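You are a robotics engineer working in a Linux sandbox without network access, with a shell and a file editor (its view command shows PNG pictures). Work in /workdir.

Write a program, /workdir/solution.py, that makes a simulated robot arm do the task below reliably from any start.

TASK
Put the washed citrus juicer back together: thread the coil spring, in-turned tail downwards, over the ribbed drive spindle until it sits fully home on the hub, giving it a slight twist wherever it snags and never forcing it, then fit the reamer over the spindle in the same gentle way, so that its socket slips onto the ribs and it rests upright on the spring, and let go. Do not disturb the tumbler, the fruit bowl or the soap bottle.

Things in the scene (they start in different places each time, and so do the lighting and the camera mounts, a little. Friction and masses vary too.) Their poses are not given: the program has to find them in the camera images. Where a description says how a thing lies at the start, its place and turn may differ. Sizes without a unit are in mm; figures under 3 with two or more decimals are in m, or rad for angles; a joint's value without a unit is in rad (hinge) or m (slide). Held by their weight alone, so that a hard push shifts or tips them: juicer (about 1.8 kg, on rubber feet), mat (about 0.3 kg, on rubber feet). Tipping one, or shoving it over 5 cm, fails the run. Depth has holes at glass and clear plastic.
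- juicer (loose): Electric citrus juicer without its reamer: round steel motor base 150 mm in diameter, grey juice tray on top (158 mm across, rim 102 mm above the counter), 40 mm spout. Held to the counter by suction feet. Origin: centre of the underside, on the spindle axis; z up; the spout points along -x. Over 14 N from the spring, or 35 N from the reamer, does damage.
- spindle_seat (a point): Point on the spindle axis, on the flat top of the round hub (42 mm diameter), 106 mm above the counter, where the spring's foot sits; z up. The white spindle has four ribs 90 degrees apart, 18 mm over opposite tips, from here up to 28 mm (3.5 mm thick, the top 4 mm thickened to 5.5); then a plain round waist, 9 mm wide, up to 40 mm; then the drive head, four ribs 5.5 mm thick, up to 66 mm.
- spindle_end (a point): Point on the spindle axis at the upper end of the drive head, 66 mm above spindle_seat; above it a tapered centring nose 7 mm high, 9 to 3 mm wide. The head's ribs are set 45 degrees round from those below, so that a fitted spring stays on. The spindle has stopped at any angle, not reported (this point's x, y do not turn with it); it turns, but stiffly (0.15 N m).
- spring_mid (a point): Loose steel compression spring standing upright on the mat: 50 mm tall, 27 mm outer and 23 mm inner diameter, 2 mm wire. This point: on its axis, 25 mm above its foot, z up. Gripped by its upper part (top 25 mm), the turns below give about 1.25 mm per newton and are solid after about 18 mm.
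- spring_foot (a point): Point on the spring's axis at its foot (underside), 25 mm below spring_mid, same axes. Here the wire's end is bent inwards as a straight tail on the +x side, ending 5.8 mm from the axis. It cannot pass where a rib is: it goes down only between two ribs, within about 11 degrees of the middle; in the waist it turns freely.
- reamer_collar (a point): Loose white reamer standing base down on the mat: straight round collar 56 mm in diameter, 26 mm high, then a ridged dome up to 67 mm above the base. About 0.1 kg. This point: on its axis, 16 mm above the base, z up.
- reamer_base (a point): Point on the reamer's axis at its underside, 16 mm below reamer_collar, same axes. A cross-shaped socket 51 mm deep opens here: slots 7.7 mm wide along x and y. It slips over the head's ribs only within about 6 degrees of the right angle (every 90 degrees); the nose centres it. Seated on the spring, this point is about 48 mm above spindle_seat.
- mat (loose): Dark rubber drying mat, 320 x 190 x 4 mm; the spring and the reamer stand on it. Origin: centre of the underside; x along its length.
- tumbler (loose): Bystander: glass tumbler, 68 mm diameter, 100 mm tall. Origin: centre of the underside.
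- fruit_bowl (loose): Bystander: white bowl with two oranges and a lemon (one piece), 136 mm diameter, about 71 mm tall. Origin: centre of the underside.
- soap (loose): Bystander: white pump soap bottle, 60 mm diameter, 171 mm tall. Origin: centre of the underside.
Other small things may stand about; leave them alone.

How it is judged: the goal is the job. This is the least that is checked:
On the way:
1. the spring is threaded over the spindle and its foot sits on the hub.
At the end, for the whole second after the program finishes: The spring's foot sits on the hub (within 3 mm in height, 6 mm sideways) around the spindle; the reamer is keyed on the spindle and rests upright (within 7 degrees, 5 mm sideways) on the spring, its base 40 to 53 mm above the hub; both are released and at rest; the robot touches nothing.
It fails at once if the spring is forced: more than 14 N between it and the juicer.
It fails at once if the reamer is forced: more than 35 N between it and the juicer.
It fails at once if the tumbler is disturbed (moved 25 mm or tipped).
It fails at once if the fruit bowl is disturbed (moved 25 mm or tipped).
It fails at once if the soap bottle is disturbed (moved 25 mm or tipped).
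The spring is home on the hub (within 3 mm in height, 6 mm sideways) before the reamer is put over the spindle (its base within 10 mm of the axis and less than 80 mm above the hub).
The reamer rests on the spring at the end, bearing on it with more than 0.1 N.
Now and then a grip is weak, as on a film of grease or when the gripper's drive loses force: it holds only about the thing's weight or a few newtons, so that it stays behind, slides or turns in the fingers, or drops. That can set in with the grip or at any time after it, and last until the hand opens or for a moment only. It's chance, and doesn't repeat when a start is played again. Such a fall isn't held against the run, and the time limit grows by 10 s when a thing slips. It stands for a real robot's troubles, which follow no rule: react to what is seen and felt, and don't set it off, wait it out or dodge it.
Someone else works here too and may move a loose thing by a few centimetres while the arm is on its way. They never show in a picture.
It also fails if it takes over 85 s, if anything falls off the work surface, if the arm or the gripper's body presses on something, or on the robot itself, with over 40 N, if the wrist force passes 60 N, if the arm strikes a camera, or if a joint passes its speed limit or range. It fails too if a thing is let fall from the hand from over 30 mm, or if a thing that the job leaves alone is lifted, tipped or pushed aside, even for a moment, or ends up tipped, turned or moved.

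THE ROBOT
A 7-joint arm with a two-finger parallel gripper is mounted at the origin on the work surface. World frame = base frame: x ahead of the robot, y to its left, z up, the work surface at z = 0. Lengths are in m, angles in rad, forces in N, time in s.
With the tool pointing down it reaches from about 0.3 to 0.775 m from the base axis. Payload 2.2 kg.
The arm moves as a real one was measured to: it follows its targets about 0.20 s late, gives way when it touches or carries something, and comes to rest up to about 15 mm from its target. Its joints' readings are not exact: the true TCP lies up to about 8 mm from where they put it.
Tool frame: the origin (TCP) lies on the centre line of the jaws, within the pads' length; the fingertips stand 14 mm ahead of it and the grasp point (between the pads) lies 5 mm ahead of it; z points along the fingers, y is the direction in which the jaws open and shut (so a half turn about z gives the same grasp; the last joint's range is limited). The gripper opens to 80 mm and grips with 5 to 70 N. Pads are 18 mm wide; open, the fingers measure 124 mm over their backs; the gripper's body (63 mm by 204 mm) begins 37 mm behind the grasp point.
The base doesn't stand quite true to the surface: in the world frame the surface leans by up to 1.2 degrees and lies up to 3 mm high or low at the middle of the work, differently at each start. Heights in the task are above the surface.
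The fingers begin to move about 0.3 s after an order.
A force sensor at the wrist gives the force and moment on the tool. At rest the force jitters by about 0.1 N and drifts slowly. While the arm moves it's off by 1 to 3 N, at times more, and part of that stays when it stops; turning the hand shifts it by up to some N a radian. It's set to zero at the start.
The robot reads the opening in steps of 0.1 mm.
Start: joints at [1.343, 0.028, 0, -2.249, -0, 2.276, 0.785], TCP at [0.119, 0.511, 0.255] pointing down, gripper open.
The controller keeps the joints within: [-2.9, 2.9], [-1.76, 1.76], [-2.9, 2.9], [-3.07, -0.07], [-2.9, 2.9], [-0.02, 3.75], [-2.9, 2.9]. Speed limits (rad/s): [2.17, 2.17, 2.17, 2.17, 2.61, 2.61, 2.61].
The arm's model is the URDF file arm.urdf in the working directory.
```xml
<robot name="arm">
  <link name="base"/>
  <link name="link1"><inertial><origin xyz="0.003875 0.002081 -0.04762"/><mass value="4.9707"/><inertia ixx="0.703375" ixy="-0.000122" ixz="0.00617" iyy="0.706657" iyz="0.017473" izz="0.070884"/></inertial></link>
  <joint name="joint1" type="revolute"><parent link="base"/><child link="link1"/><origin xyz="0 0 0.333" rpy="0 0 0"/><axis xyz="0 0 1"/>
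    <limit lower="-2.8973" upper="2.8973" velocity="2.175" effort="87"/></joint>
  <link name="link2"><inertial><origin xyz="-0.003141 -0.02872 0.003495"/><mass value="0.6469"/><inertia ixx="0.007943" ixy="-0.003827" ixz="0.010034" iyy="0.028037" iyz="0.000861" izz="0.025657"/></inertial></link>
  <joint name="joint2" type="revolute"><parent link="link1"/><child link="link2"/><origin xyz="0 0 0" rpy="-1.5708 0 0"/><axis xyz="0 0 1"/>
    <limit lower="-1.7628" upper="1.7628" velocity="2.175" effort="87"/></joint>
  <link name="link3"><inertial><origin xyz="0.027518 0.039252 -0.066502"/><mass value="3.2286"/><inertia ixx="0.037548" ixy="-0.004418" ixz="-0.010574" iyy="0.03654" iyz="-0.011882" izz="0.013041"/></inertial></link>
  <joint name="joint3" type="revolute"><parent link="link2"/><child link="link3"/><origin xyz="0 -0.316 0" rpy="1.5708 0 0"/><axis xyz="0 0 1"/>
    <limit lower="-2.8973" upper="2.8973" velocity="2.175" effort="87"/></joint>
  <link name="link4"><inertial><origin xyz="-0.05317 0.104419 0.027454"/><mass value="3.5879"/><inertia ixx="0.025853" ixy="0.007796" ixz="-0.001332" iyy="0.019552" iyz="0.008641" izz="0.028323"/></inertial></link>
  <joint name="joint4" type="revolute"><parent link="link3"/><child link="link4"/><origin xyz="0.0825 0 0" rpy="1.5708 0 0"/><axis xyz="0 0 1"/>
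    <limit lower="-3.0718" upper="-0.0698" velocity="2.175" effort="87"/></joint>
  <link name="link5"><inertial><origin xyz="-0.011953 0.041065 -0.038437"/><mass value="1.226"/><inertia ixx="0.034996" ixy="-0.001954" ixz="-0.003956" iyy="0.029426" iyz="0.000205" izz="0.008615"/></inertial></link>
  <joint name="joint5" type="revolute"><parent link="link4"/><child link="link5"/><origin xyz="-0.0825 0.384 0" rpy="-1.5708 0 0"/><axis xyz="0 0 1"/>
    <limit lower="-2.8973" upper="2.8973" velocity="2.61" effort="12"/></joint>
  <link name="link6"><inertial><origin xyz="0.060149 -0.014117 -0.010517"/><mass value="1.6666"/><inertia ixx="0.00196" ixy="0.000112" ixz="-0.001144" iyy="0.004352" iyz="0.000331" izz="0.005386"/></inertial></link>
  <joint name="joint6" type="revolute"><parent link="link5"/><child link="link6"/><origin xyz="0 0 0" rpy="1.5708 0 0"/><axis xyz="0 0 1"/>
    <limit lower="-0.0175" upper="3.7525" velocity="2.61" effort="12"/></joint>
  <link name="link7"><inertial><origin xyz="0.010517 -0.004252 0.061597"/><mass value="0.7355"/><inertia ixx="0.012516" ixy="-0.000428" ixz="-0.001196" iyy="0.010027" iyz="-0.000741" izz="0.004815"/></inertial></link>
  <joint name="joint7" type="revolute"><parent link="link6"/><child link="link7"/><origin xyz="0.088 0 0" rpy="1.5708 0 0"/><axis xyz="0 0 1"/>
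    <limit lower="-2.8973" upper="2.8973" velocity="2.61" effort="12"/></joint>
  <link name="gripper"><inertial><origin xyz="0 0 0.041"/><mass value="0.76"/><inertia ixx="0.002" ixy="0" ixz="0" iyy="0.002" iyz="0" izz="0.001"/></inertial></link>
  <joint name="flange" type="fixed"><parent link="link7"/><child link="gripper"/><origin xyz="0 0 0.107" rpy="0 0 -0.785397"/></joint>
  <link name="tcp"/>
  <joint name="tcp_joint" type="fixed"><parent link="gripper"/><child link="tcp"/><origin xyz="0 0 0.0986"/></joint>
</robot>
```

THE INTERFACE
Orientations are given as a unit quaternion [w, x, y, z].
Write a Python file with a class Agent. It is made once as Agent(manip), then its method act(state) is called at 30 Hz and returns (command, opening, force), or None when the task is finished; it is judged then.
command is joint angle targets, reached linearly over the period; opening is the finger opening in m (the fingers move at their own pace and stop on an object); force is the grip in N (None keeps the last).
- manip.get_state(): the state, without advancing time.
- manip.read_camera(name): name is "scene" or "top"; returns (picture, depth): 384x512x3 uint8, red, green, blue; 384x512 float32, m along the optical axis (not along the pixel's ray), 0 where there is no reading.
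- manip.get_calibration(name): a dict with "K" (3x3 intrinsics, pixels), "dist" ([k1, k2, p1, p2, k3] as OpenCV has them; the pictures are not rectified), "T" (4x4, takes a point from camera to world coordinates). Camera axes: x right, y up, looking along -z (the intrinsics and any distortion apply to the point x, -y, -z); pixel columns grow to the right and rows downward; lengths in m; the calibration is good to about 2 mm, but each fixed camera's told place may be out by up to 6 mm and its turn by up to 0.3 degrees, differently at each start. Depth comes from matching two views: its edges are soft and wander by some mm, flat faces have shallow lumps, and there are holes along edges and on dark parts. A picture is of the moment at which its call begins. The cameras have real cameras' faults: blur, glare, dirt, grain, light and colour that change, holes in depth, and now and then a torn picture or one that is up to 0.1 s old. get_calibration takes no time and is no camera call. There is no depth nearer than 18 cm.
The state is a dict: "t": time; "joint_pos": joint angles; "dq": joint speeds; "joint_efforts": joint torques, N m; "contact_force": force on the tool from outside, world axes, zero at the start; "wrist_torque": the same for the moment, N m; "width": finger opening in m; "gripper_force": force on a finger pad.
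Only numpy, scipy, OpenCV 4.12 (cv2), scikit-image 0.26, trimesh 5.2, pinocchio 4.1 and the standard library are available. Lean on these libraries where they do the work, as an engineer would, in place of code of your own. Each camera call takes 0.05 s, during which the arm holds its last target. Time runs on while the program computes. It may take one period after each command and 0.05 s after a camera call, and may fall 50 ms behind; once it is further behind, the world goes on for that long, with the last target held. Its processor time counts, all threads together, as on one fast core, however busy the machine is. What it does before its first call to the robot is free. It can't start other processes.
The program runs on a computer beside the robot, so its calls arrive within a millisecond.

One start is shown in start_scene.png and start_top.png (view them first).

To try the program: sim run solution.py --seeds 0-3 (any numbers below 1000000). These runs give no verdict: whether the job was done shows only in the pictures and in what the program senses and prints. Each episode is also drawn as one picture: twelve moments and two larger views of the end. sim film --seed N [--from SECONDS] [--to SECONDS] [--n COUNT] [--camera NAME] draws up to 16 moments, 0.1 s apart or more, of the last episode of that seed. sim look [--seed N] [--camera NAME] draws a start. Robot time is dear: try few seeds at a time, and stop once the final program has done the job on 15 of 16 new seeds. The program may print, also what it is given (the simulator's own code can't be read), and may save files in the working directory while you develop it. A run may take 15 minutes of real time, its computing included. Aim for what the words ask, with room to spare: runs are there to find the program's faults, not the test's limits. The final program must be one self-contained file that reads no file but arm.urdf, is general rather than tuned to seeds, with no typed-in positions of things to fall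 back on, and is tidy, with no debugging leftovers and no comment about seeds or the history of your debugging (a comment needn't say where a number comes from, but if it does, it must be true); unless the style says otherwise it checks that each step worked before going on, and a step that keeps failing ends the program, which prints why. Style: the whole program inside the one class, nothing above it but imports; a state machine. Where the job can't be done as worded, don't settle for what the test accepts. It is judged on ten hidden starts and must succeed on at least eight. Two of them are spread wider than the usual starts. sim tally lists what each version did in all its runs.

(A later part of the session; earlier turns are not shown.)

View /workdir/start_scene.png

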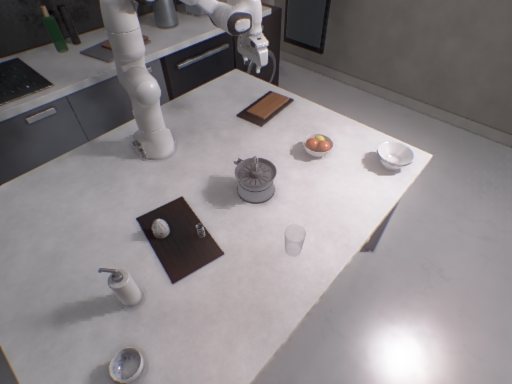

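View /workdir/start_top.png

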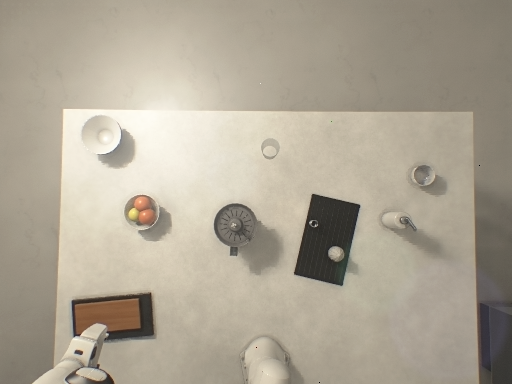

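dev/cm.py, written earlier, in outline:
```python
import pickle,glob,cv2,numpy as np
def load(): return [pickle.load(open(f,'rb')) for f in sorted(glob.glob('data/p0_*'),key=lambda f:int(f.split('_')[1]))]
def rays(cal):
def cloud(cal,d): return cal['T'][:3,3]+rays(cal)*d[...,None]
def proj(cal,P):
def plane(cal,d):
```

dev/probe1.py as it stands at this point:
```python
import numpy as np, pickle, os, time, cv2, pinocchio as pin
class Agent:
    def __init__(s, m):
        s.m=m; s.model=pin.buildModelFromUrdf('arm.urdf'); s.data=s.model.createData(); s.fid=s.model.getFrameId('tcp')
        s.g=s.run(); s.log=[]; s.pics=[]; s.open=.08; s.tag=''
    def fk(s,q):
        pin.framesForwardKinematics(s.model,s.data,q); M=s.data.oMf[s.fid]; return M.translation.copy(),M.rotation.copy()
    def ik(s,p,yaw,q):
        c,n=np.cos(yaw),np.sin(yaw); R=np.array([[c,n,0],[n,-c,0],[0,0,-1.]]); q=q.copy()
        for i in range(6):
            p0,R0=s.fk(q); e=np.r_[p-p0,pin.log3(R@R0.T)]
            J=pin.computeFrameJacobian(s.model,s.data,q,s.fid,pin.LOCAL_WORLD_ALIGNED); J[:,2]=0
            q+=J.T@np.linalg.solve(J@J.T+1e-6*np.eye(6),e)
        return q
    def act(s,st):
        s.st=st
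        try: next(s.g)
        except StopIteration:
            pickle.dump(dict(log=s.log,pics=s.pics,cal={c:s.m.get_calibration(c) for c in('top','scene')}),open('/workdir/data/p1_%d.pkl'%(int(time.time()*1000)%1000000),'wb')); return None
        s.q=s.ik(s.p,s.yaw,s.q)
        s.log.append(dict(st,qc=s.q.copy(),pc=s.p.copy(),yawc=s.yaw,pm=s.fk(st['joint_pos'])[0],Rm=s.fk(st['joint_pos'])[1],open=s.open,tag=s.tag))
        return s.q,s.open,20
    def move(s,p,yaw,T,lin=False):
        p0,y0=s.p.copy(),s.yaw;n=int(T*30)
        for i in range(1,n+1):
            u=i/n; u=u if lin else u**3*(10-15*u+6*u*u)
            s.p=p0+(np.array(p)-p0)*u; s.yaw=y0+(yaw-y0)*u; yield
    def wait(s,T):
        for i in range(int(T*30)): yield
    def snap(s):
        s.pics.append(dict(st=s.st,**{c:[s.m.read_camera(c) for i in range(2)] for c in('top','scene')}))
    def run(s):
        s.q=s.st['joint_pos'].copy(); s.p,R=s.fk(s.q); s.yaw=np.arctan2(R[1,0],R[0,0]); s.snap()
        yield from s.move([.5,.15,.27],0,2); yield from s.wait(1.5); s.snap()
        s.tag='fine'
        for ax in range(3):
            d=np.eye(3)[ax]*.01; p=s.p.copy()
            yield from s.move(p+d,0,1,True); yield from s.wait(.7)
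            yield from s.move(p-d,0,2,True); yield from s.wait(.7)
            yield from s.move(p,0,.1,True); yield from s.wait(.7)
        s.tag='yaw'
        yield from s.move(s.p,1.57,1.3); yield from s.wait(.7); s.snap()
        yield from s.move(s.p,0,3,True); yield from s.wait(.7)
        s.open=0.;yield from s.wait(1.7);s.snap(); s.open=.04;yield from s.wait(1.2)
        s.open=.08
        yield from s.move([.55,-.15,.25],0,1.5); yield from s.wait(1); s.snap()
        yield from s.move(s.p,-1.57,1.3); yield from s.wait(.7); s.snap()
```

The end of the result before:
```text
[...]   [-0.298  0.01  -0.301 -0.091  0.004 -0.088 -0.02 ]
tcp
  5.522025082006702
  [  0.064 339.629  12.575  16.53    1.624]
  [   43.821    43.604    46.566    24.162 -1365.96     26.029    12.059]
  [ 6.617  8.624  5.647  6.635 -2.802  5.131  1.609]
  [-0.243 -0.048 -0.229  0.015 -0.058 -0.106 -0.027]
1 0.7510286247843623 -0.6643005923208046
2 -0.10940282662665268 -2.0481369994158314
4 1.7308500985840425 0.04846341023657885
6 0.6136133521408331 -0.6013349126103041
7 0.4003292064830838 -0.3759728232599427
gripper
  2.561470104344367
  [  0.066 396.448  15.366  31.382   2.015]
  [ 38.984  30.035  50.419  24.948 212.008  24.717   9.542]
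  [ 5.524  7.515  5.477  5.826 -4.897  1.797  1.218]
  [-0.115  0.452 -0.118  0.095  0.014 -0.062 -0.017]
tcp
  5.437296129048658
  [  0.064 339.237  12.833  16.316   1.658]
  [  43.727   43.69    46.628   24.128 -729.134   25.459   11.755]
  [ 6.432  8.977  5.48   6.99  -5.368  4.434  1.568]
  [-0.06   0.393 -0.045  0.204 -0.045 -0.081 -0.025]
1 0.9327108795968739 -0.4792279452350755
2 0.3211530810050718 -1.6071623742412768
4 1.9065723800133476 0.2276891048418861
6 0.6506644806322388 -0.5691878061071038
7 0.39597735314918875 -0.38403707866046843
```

```bash
cd /workdir; cat > dev/per.py <<'E'
import sys,time; sys.path.insert(0,'dev')
from cm import *
np.set_printoptions(precision=1,suppress=True,linewidth=170)
class V:
    CELL=0.002
    def __init__(s,d):
        s.cams={}
        for n in('top','scene'):
            c=dict(d[n+'_cal']);c['rays']=rays(c).astype('f4');c['shift']=np.zeros(2);s.cams[n]=c
            fr=d[n][:3]
            c['rgb']=np.median([f[0] for f in fr],0).astype('u1');dep=np.median([f[1] for f in fr],0)
            c['plane'],P,h=plane(c,dep);c['h']=np.where(dep>0,h,-1).astype('f4');c['P']=P
            c['grey']=cv2.cvtColor(c['rgb'],cv2.COLOR_RGB2GRAY)
    def ortho(s,c,img,centre,half,height,cell):
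        a=np.arange(-round(half/cell),round(half/cell)+1)*cell
        x,y=np.meshgrid(centre[0]+a+c['shift'][0],centre[1]+a+c['shift'][1],indexing='ij')
        p=(np.stack([x,y,c['plane'][0]*x+c['plane'][1]*y+c['plane'][2]+height],-1)-c['T'][:3,3])@c['T'][:3,:3]
        u,v=-p[...,0]/p[...,2],p[...,1]/p[...,2];k1,k2,p1,p2,k3=c['dist'];r=u*u+v*v;g=1+r*(k1+r*(k2+r*k3))
        K=c['K']
        return cv2.remap(img.astype('f4'),(K[0,0]*(u*g+2*p1*u*v+p2*(r+2*u*u))+K[0,2]).astype('f4'),(K[1,1]*(v*g+p1*(r+2*v*v)+2*p2*u*v)+K[1,2]).astype('f4'),cv2.INTER_LINEAR)
    def ring(s,r,cell,w=None):
        w=w or cell;n=int((r+3*w)/cell);d=np.hypot(*np.mgrid[-n:n+1,-n:n+1])*cell
        k=np.exp(-.5*((d-r)/w)**2);return (k/k.sum()).astype('f4')
    def vote(s,c,feat,prof,centre,half,cell,w=None):
        n=int(max(r for _,r in prof)/cell)+6;tot=0
        for h,r in prof:
            o=s.ortho(c,feat(h),centre,half+n*cell,h,cell)
            tot=tot+cv2.filter2D(o,-1,s.ring(r,cell,w))[n:-n,n:-n]
        return tot/len(prof)
    def peak(s,sc,centre,cell):
        i,j=np.unravel_index(sc.argmax(),sc.shape);o=np.array([i,j],float)
        if 0<i<len(sc)-1 and 0<j<len(sc)-1:
            for k,(a,b,c) in enumerate((sc[i-1:i+2,j],sc[i,j-1:j+2])):o[k]+=.5*(a-c)/(a-2*b+c-1e-9)
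        return np.array(centre)+(o-len(sc)//2)*cell,sc[i,j]
    def juicer(s,c,centre,half):
        f=(abs(c['h']-.097)<.014)
        sc=s.vote(c,lambda h:f,[(.1,.045),(.1,.06),(.1,.072)],centre,half,.004)-.7*s.vote(c,lambda h:f,[(.1,.087)],centre,half,.004)
        p,q=s.peak(sc,centre,.004)
        o=s.ortho(c,c['grey'],p,.1,.102,.001);o=cv2.GaussianBlur(np.log(o+20),(0,0),1.)
        gx,gy=np.gradient(o);X,Y=np.mgrid[-100:101,-100:101];r=np.hypot(X,Y)+1e-6
        e=np.sqrt(np.abs(gx*X+gy*Y)/r).astype('f4')
        p2,q2=s.peak(cv2.filter2D(e,-1,s.ring(.079,.001))[92:109,92:109],p,.001)
        s.dbg=o
        return p,q,p2,q2
    def reamer(s,c,centre,half):
        sat=cv2.cvtColor(cv2.blur(c['rgb'],(3,3)),cv2.COLOR_RGB2HSV)[...,1]<90
        prof=[(.025,.026),(.035,.024),(.045,.02),(.055,.014),(.062,.007)]
        sc=s.vote(c,lambda h:sat*np.exp(-((c['h']-h)/.008)**2),prof,centre,half,.003)
        sc-=.5*s.vote(c,lambda h:(c['h']>.025)&(c['h']<.07),[(.04,.05)],centre,half,.003)
        return s.peak(sc,centre,.003)+(sc,)
    def springmap(s,c,centre,half):
        g=c['grey'];e=np.sqrt(np.maximum(cv2.absdiff(g,cv2.medianBlur(g,9)).astype('f4')-4,0))
        hs=(.008,.018,.028,.038,.046,.053)
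        sc=s.vote(c,lambda h:e,[(h,.0125) for h in hs],centre,half,.002)-s.vote(c,lambda h:e,[(.01,.026),(.05,.026)],centre,half,.002,.004)
        b=np.where(c['h']<-.5,0,np.clip(c['h']-.006,-.005,.012))*(c['h']<.05)/.012
        sd=s.vote(c,lambda h:b,[(.02,.008),(.04,.008)],centre,half,.002,.004)-s.vote(c,lambda h:np.where(c['h']<-.5,0,np.clip(c['h']-.006,-.005,.012))/.012,[(.03,.034)],centre,half,.002,.004)
        return sc,sd
if __name__=='__main__':
  rows=[]
  for d in load():
    v=V(d);T,S=v.cams['top'],v.cams['scene'];t0=time.time()
    a=v.juicer(T,(.55,0),.45);o1=v.dbg;b=v.juicer(S,a[2],.04);o2=v.dbg
    S['shift']=b[2]-a[2]
    print('J',a[2]*1e3,(a[0]-a[2])*1e3,(b[0]-b[2])*1e3,S['shift']*1e3,'%.2f %.2f %.2f %.2f'%(a[1],a[3],b[1],b[3]),end=' ')
    r=v.reamer(T,(.55,0),.45);r2=v.reamer(S,r[0],.05)
    sc=r[2].copy();i,j=np.unravel_index(sc.argmax(),sc.shape);sc[i-12:i+12,j-12:j+12]=0
    print('R',r[0]*1e3,(r2[0]-r[0])*1e3,'%.2f (%.2f) %.2f'%(r[1],sc.max(),r2[1]),end=' ')
    m=[*v.springmap(T,r[0],.3),*v.springmap(S,r[0],.3)]
    tot=cv2.GaussianBlur(m[0]/4+m[1]+m[2]/3+m[3],(0,0),1.5);X,Y=np.mgrid[-150:151,-150:151]*.002;tot[np.hypot(X,Y)<.05]=0
    p,q=v.peak(tot,r[0],.002);i,j=np.unravel_index(tot.argmax(),tot.shape);t2=tot.copy();t2[i-12:i+12,j-12:j+12]=0
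    pt=v.peak(v.springmap(T,p,.012)[0],p,.002);ps=v.peak(v.springmap(S,p,.012)[0],p,.002)
    print('S',pt[0]*1e3,(ps[0]-pt[0])*1e3,'%.2f (%.2f) %.2f %.2f'%(q,t2.max(),pt[1],ps[1]),'%.2f'%(time.time()-t0))
    n=lambda x:cv2.resize(cv2.normalize(x,None,0,255,cv2.NORM_MINMAX).astype('u1'),(220,220))
    rows.append(np.hstack([n(o1),n(o2)]+[n(np.maximum(x,0)) for x in m+[tot]]))
  cv2.imwrite('pics/d.png',np.vstack(rows[:7]))
E
python3 dev/per.py
```

View /workdir/pics/d.png

```text
Traceback (most recent call last):
  File "/workdir/dev/per.py", line 62, in <module>
    a=v.juicer(T,(.55,0),.45);o1=v.dbg;b=v.juicer(S,a[2],.04);o2=v.dbg
  File "/workdir/dev/per.py", line 37, in juicer
    sc=s.vote(c,lambda h:f,[(.1,.045),(.1,.06),(.1,.072)],centre,half,.004)-.7*s.vote(c,lambda h:f,[(.1,.087)],centre,half,.004)
       ~~~~~~~~~~~~~~~~~~~~~~~~~~~~~~~~~~~~~~~~~~~~~~~~~~~~~~~~~~~~~~~~~~~~^~~~~~~~~~~~~~~~~~~~~~~~~~~~~~~~~~~~~~~~~~~~~~~~~~~~~
ValueError: operands could not be broadcast together with shapes (225,225) (227,227)
```

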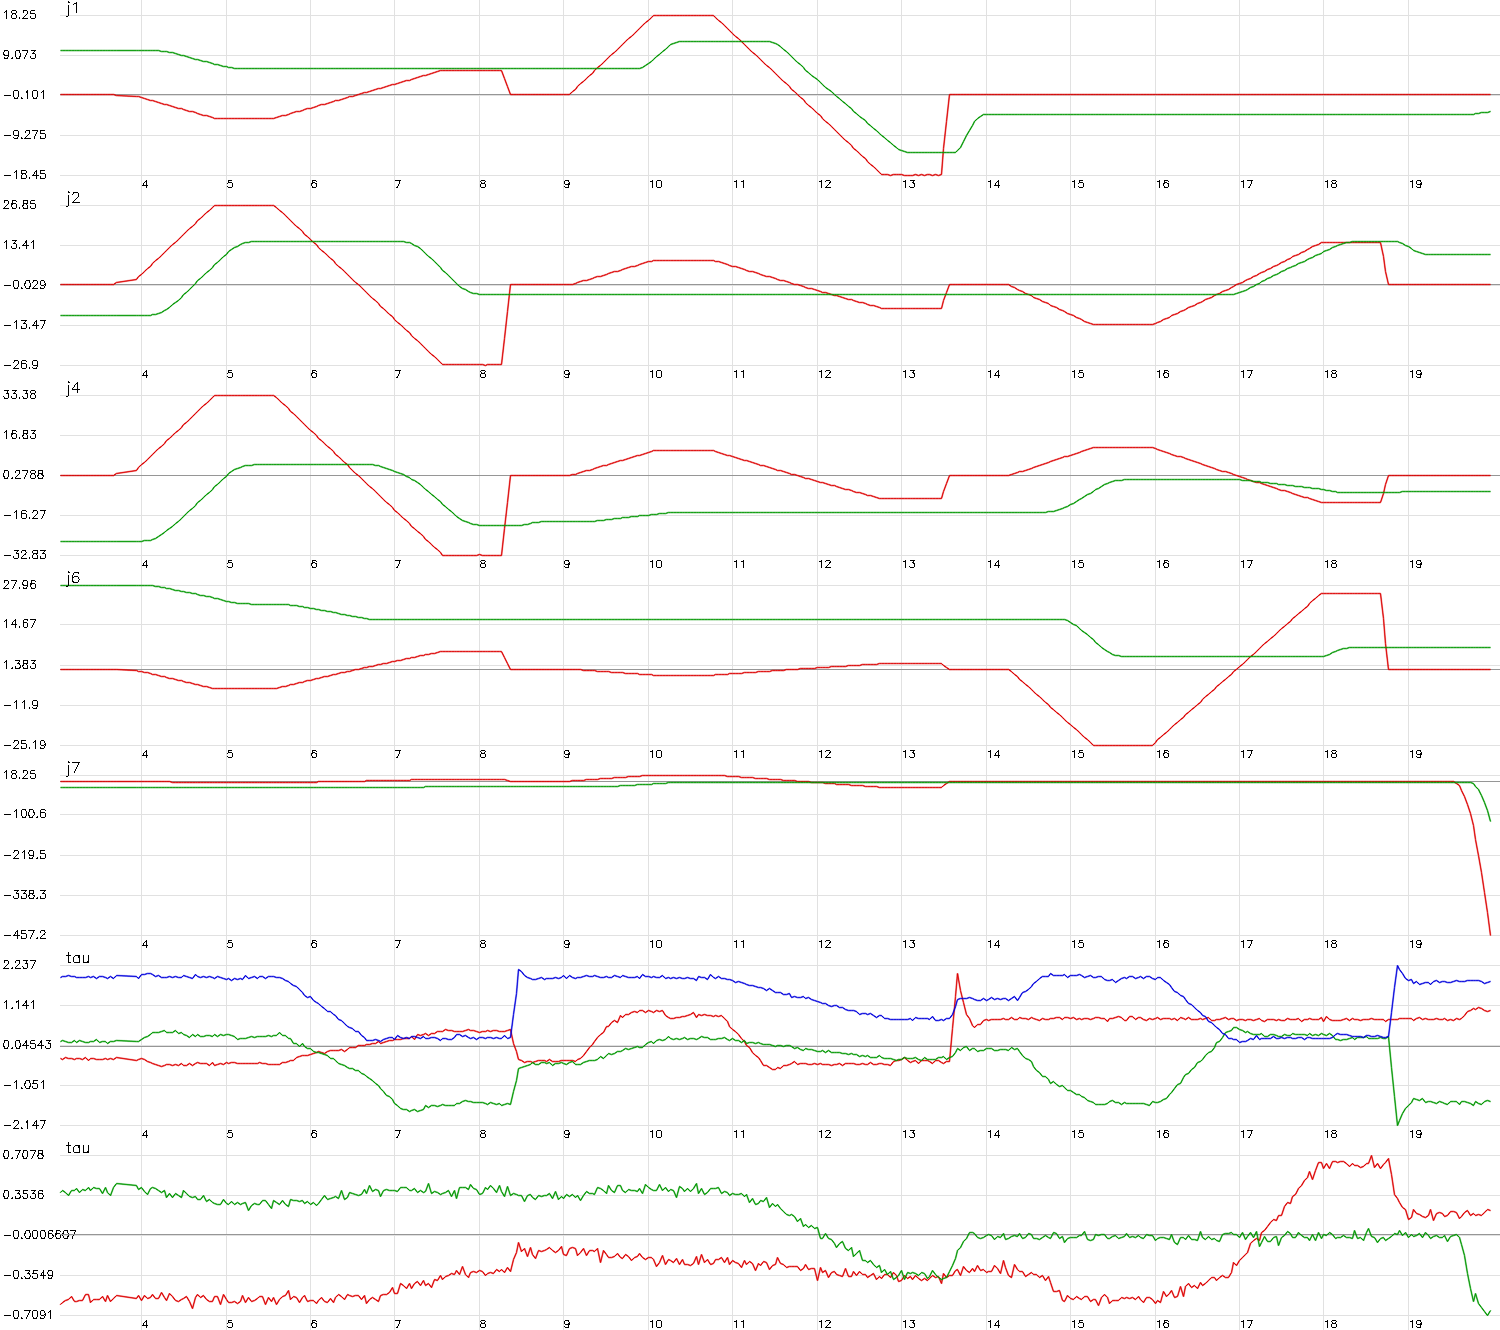

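```bash
cd /workdir; sed -i 's/centre,half+n\*cell,h,cell/centre,(round(half\/cell)+n)*cell,h,cell/' dev/per.py; python3 dev/per.py
```

View /workdir/pics/d.png

```text
J [ 541.7 -166.3] [ 1.9 -3.5] [-1.5  1.1] [ 11.3 -16.8] 0.87 0.26 0.82 0.20 R [561.9 146.9] [0.3 4.6] 0.50 (0.10) 0.57 S [602.  217.7] [5.7 2.5] 2.81 (1.89) 4.60 1.57 0.85
J [659.2 267.8] [0.2 4.2] [ 0.9 -0.9] [-7.4 -0.2] 0.88 0.20 0.82 0.20 R [ 683.3 -140.5] [ 3.4 -3.8] 0.52 (0.20) 0.53 S [ 507.3 -242.3] [-0.3  1.1] 3.53 (0.96) 4.95 2.49 0.75
J [ 485.5 -268.7] [1.2 1.2] [0.5 2. ] [ 7.3 -6.4] 0.91 0.24 0.86 0.22 R [596.2 114.7] [-4.3 -2.6] 0.53 (0.10) 0.51 S [490.2 201.9] [-2.7 -6.1] 2.84 (1.70) 4.10 1.92 0.67
J [649.  107.6] [1.1 2.5] [-2.1  3. ] [-0.6 -6.4] 0.87 0.28 0.78 0.22 R [ 447.9 -236.5] [-0.9 -2.1] 0.53 (0.10) 0.51 S [ 633.7 -221.5] [-3.9  3.3] 3.46 (2.19) 4.82 2.25 0.67
J [520.7 256.5] [-0.6  4.1] [-2.2  1.3] [-2.5  2.5] 0.86 0.28 0.76 0.16 R [ 552.6 -163.8] [1.4 1.2] 0.50 (0.11) 0.51 S [ 685.7 -141.3] [-5.3  2.7] 3.57 (1.92) 5.12 3.00 0.77
J [ 613.  -147.6] [-1.   2.5] [-1.4  1.3] [1. 3.] 0.89 0.23 0.84 0.23 R [608.2 213. ] [ 0.5 -3. ] 0.51 (0.10) 0.58 S [509.9 170.3] [-1.3 -2.9] 2.44 (1.60) 2.75 2.14 0.72
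J [500.3 261.3] [-3.1  2.9] [-1.7 -2.5] [4.  2.9] 0.90 0.29 0.75 0.24 R [ 496.4 -132.8] [ 2.8 -3.2] 0.47 (0.11) 0.52 S [ 687.2 -131.4] [-1.5 -1.6] 3.75 (1.88) 5.16 2.49 0.66
J [428.5 313.5] [-1.2  0.3] [ 2.7 -1.7] [ 6.8 -2.3] 0.87 0.27 0.81 0.20 R [651.2 -97.9] [0.4 2.6] 0.50 (0.09) 0.56 S [ 465.3 -180.2] [-3.5  7.1] 3.26 (0.95) 4.57 2.35 0.80
J [426.2 -81.9] [-1.8  0.8] [-2.1  1.7] [-0.9  3.7] 0.89 0.29 0.85 0.20 R [688.  157.7] [-0.5 -4.4] 0.46 (0.12) 0.56 S [545.2 164.3] [-10.7   9.9] 2.96 (1.71) 3.87 1.79 0.96
J [ 506.6 -182.6] [0.4 2.4] [0.3 0.5] [-9.3  2.2] 0.89 0.21 0.83 0.22 R [484.7 274.5] [-0.8 -3.7] 0.49 (0.13) 0.52 S [607.1 373.9] [7.8 6.6] 2.66 (1.73) 3.15 0.80 0.76
```

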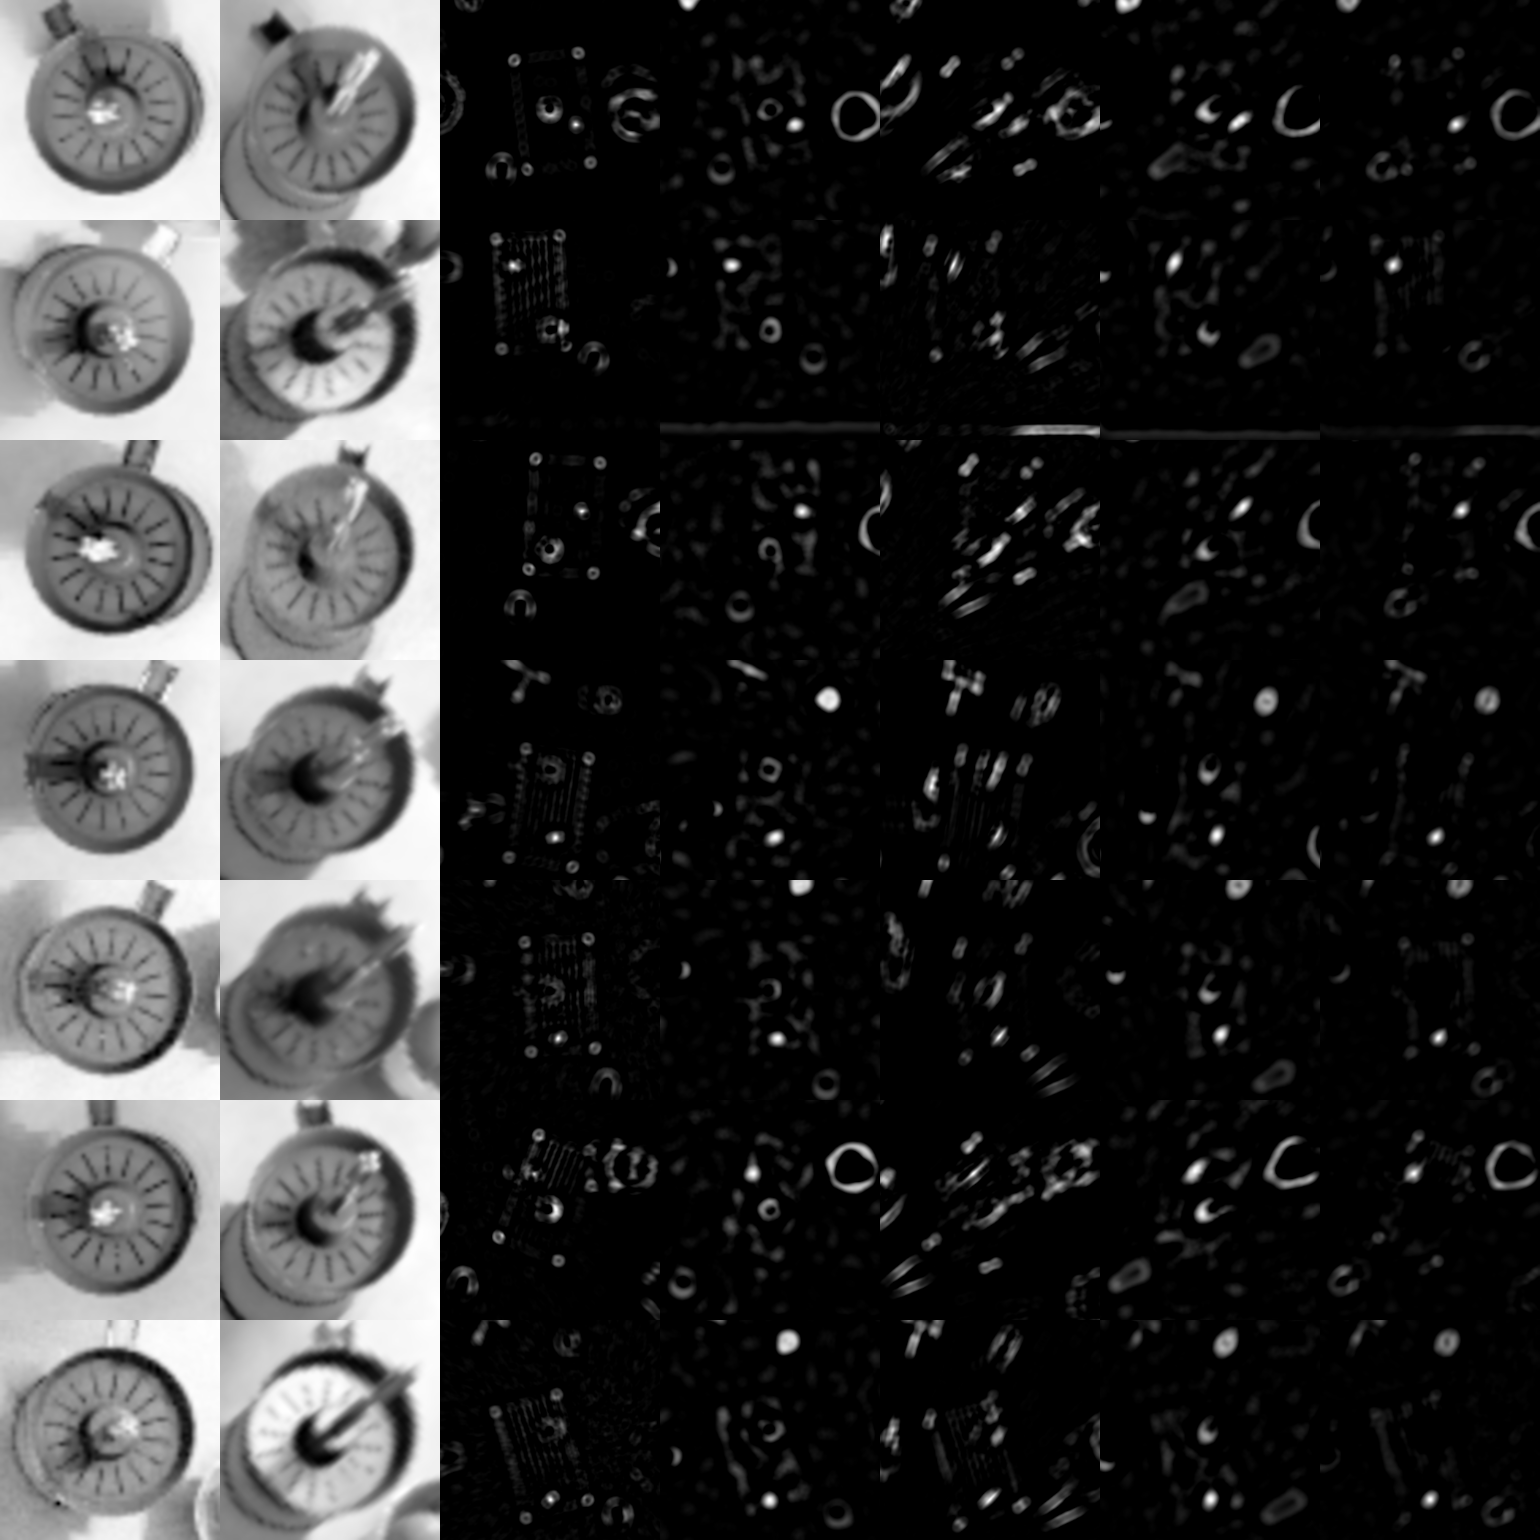

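```bash
cd /workdir; cat > dev/armsim.py <<'E'
import sys; sys.path.insert(0,'dev')
from cm import *
import pinocchio as pin
np.set_printoptions(precision=2,suppress=True,linewidth=150)
M=pin.buildModelFromUrdf('arm.urdf');Dd=M.createData();FG=M.getFrameId('gripper');FT=M.getFrameId('tcp')
KQ=np.array([40,30,50,25,35,25,10.]);KX=np.repeat([400,15.],3);DQ=np.array([5.5,7,5.3,5.6,3,2,1.2]);DX=np.repeat([33,2.],3)
FR=np.array([.71,.97,.7,.84,.6,.61,.39])
def fk(q):
    pin.framesForwardKinematics(M,Dd,q);return Dd.oMf[FT].translation.copy(),Dd.oMf[FT].rotation.copy()
class Arm:
    def __init__(s,q,bias=0,fr=FR): s.q=q.copy();s.v=np.zeros(7);s.t=0;s.T=[-1,0];s.U=[q.copy(),q.copy()];s.bias=bias;s.fr=fr;s.lam=np.zeros(7)
    def step(s,u,dur=1/30):
        s.T.append(s.t+1/30);s.U.append(u.copy());s.T=s.T[-8:];s.U=s.U[-8:];U=np.array(s.U)
        J=pin.computeFrameJacobian(M,Dd,s.q,FG,pin.LOCAL_WORLD_ALIGNED).copy();K=J.T*KX@J+np.diag(KQ);D=J.T*DX@J+np.diag(DQ)
        H=pin.crba(M,Dd,s.q);H=np.triu(H)+np.triu(H,1).T+.1*np.eye(7);n=round(dur*240);dt=1/240;A=np.linalg.inv(H+dt*D)*dt
        for i in range(n):
            s.t+=dt;u=np.array([np.interp(s.t-.065,s.T,U[:,j]) for j in range(7)])
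            v=s.v+A@(K@(u-s.q)-D@s.v+s.bias+s.lam)
            for it in range(4):
                for j in range(7):
                    l=min(max(s.lam[j]-v[j]/A[j,j],-s.fr[j]),s.fr[j]);v+=A[:,j]*(l-s.lam[j]);s.lam[j]=l
            s.v=v;s.q=s.q+v*dt
if __name__=='__main__':
    L=pickle.load(open(sorted(glob.glob('data/p1_*'))[0],'rb'))['log'];g=lambda k:np.array([l[k] for l in L]);t=g('t')
    a=Arm(L[0]['joint_pos'],np.array([-.2,.6,-.2,-1,0,0,0]));Q=[]
    for i in range(len(L)-1):Q.append(a.q);a.step(L[i]['qc'],t[i+1]-t[i])
    Q=np.array(Q);e=np.array([fk(q)[0] for q in Q]);c=lambda x:np.clip(x*1e3,-20,20)
    plot(t[:-1],[(str(j),c(np.c_[e[:,j]-g('pc')[:-1,j],(g('pm')-g('pc'))[:-1,j]])) for j in range(3)]+[('q',c(Q-g('joint_pos')[:-1]))],'pics/d.png')
E
python3 dev/armsim.py
```

View /workdir/pics/d.png

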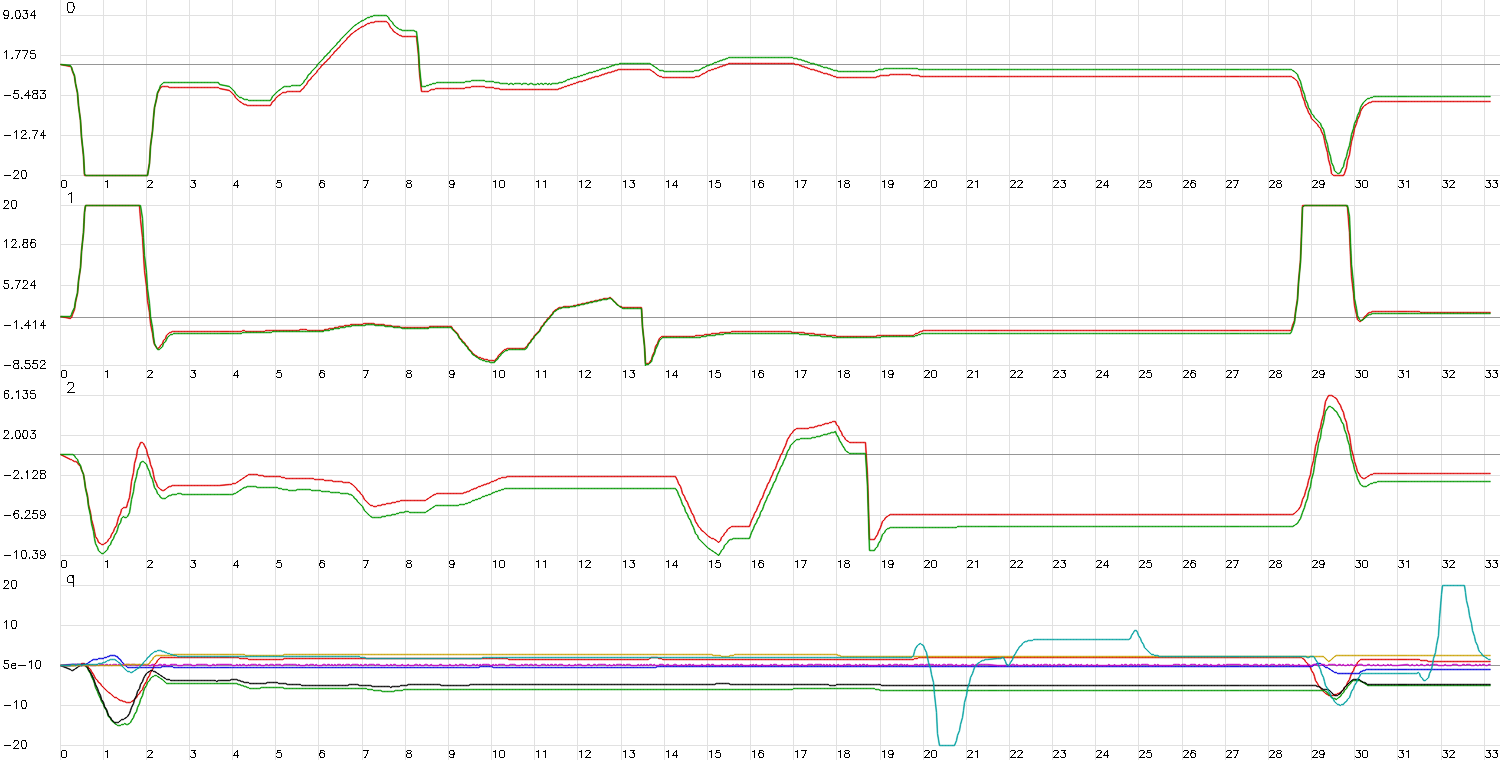

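```bash
cd /workdir; cat > dev/tune.py <<'E'
import sys; sys.path.insert(0,'dev')
from armsim import *
from collections import deque
def ik(p,yaw,q):
    c,n=np.cos(yaw),np.sin(yaw); R=np.array([[c,n,0],[n,-c,0],[0,0,-1.]]); q=q.copy()
    for i in range(3):
        p0,R0=fk(q); e=np.r_[p-p0,pin.log3(R@R0.T)]
        J=pin.computeFrameJacobian(M,Dd,q,FT,pin.LOCAL_WORLD_ALIGNED).copy(); J[:,2]=0
        q+=J.T@np.linalg.solve(J@J.T+1e-6*np.eye(6),e)
    return q
def traj():
    P=[np.array([.119,.511,.255,1.343])]
    def mv(p,T,lin=False):
        a=P[-1];n=int(T*30)
        for i in range(1,n+1):
            u=i/n;u=u if lin else u*u*(3-2*u);P.append(a+(np.array(p)-a)*u)
    w=lambda T:mv(P[-1],T)
    mv([.55,-.15,.25,0],2.2);w(.8);mv([.55,-.15,.18,0],.8);w(1);mv([.553,-.152,.18,1.5],1.2);w(1);mv([.553,-.152,.25,1.5],.7);mv([.65,.2,.15,1],1.6);w(.6);mv([.65,.2,.06,1],.9);w(1)
    mv([.65,.2,.25,1],1);mv([.553,-.152,.245,0],1.6);w(1);mv([.553,-.152,.2,0],1.5,True);w(.5);mv([.553,-.152,.2,1],1.5,True);mv([.553,-.152,.17,1],1,True);w(1)
    return np.array(P)
P=traj();q=np.array([1.343,.028,0,-2.249,0,2.276,.785]);QR=[]
for p in P:q=ik(p[:3],p[3],q);QR.append(q)
def run(share=.9,eps=.001,ki=3,kp=0,v0=.004,db=0,fs=1,clip=.004,lag=6):
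    a=Arm(QR[0],np.array([-.3,.9,-.3,-.95,0,0,0])+db*np.array([1,-1,1,-1,.3,.3,.1]),FR*fs);I=-np.array([-.3,.9,-.3,-.95,0,0,0]);E=[];Tl=[]
    for i,qr in enumerate(QR):
        J=pin.computeFrameJacobian(M,Dd,qr,FG,pin.LOCAL_WORLD_ALIGNED).copy();K=J.T*KX@J+np.diag(KQ)
        v=(qr-QR[max(i-1,0)])*30;err=QR[max(i-lag,0)]-a.q
        slow=np.abs(a.v[:6]).max()<.25 and np.abs(v[:6]).max()<.25
        err[6]*= abs(a.v[6])<.05
        if slow:I=I+ki/30*K@np.clip(err,-clip,clip)
        tau=I+share*FR*np.clip(v/v0+np.clip(err/eps,-1,1),-1,1)
        p,R=fk(a.q);E.append((p-P[max(i-lag,0),:3])*1e3);Tl.append(R[:2,2]*57.3)
        a.step(qr+np.linalg.solve(K,tau)+kp*np.clip(err,-.01,.01))
    return np.array(E),np.array(Tl)
m=np.ones(len(P),bool);V=np.r_[0,np.linalg.norm(np.diff(P[:,:2],axis=0),axis=1)*30]
for i in np.where(V>.02)[0]:m[i:i+20]=False
if __name__=='__main__':
  pan=[]
  for kw in [dict(),dict(ki=1.5),dict(share=.7),dict(eps=.003),dict(eps=.002,kp=.5),dict(eps=.002,ki=2,kp=1),dict(eps=.002,ki=2,clip=.002),dict(share=1,eps=.003,ki=1)]:
    o=[]
    for db,fs in((0,1),(.3,1),(-.3,.85),(0,1.2)):
        E,T=run(db=db,fs=fs,**kw);n=np.linalg.norm(E[m,:2],axis=1);o.append('%.2f/%.2f'%(n.mean(),np.percentile(n,95)))
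        if db==.3:pan.append((str(kw),np.clip(E,-3,3)))
    print(kw,o)
  plot(np.arange(len(P))/30,pan,'pics/d.png')
E
python3 dev/tune.py
```

View /workdir/pics/d.png

```text
{} ['0.71/2.48', '0.67/2.47', '0.65/2.22', '1.03/3.58']
{'ki': 1.5} ['0.82/2.44', '0.86/2.49', '0.64/2.10', '1.00/3.63']
{'share': 0.7} ['1.02/3.53', '1.04/2.98', '0.77/2.42', '1.35/4.74']
{'eps': 0.003} ['0.82/2.35', '0.83/2.47', '0.77/2.08', '1.06/3.39']
{'eps': 0.002, 'kp': 0.5} ['0.73/2.29', '0.80/2.21', '0.48/1.75', '0.88/2.93']
{'eps': 0.002, 'ki': 2, 'kp': 1} ['0.60/1.81', '0.66/1.74', '0.52/1.74', '0.70/2.12']
{'eps': 0.002, 'ki': 2, 'clip': 0.002} ['0.78/2.65', '0.92/2.80', '0.60/2.10', '1.14/3.53']
{'share': 1, 'eps': 0.003, 'ki': 1} ['0.81/2.26', '0.96/2.65', '0.75/1.97', '0.82/2.81']
```

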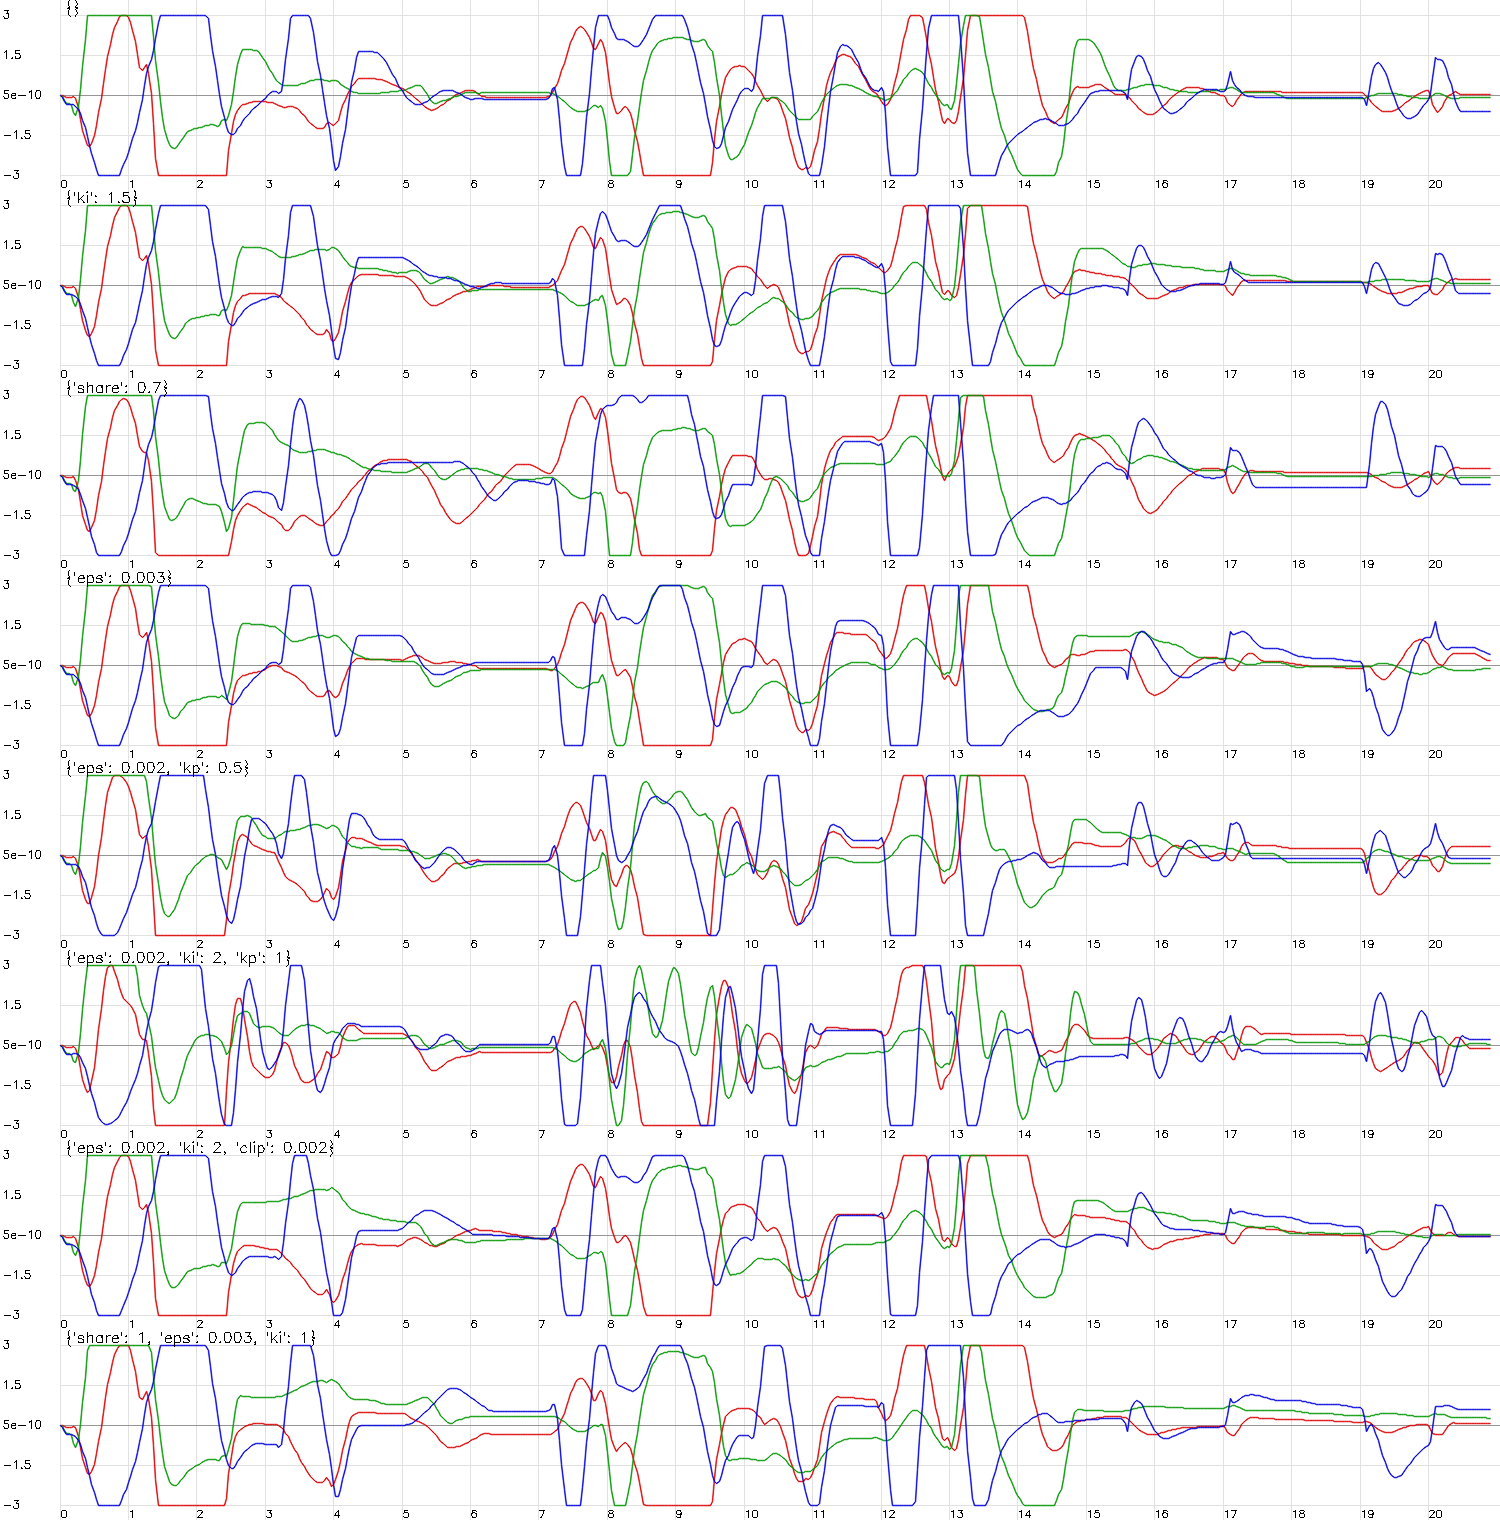

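```bash
cd /workdir; python3 - <<'E'
s=open('dev/tune.py').read()
s=s.replace("u*u*(3-2*u)","u**3*(10-15*u+6*u*u)").replace("lag=6","lag=3,am=1")
s=s.replace("        p,R=fk(a.q)","""        H=pin.crba(M,Dd,qr);H=np.triu(H)+np.triu(H,1).T+.1*np.eye(7);acc=(qr-2*QR[max(i-1,0)]+QR[max(i-2,0)])*900
        tau=tau+(J.T*DX@J+np.diag(DQ))@(v+acc/60)*1.0+am*H@np.clip(acc,-5,5)
        p,R=fk(a.q)""")
s=s.replace("dict(eps=.003),dict(eps=.002,kp=.5),dict(eps=.002,ki=2,kp=1),dict(eps=.002,ki=2,clip=.002),dict(share=1,eps=.003,ki=1)","dict(am=0),dict(kp=.5),dict(eps=.0005,ki=2,kp=.5),dict(share=1,eps=.001,ki=2,kp=.4)")
open('dev/tune.py','w').write(s)
E
python3 dev/tune.py
```

View /workdir/pics/d.png

```text
{} ['0.36/0.78', '0.42/0.89', '0.29/0.85', '0.88/2.21']
{'ki': 1.5} ['0.23/0.62', '0.29/0.90', '0.26/0.73', '0.70/2.02']
{'share': 0.7} ['0.80/2.18', '0.77/2.01', '0.31/0.83', '1.54/5.08']
{'am': 0} ['0.67/1.87', '0.71/2.10', '0.53/1.28', '0.88/3.27']
{'kp': 0.5} ['0.38/0.77', '0.36/0.76', '0.26/0.62', '0.55/1.44']
{'eps': 0.0005, 'ki': 2, 'kp': 0.5} ['0.28/0.56', '0.30/0.59', '0.22/0.66', '0.59/1.46']
{'share': 1, 'eps': 0.001, 'ki': 2, 'kp': 0.4} ['0.28/0.50', '0.32/0.56', '0.39/0.96', '0.45/1.03']
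```

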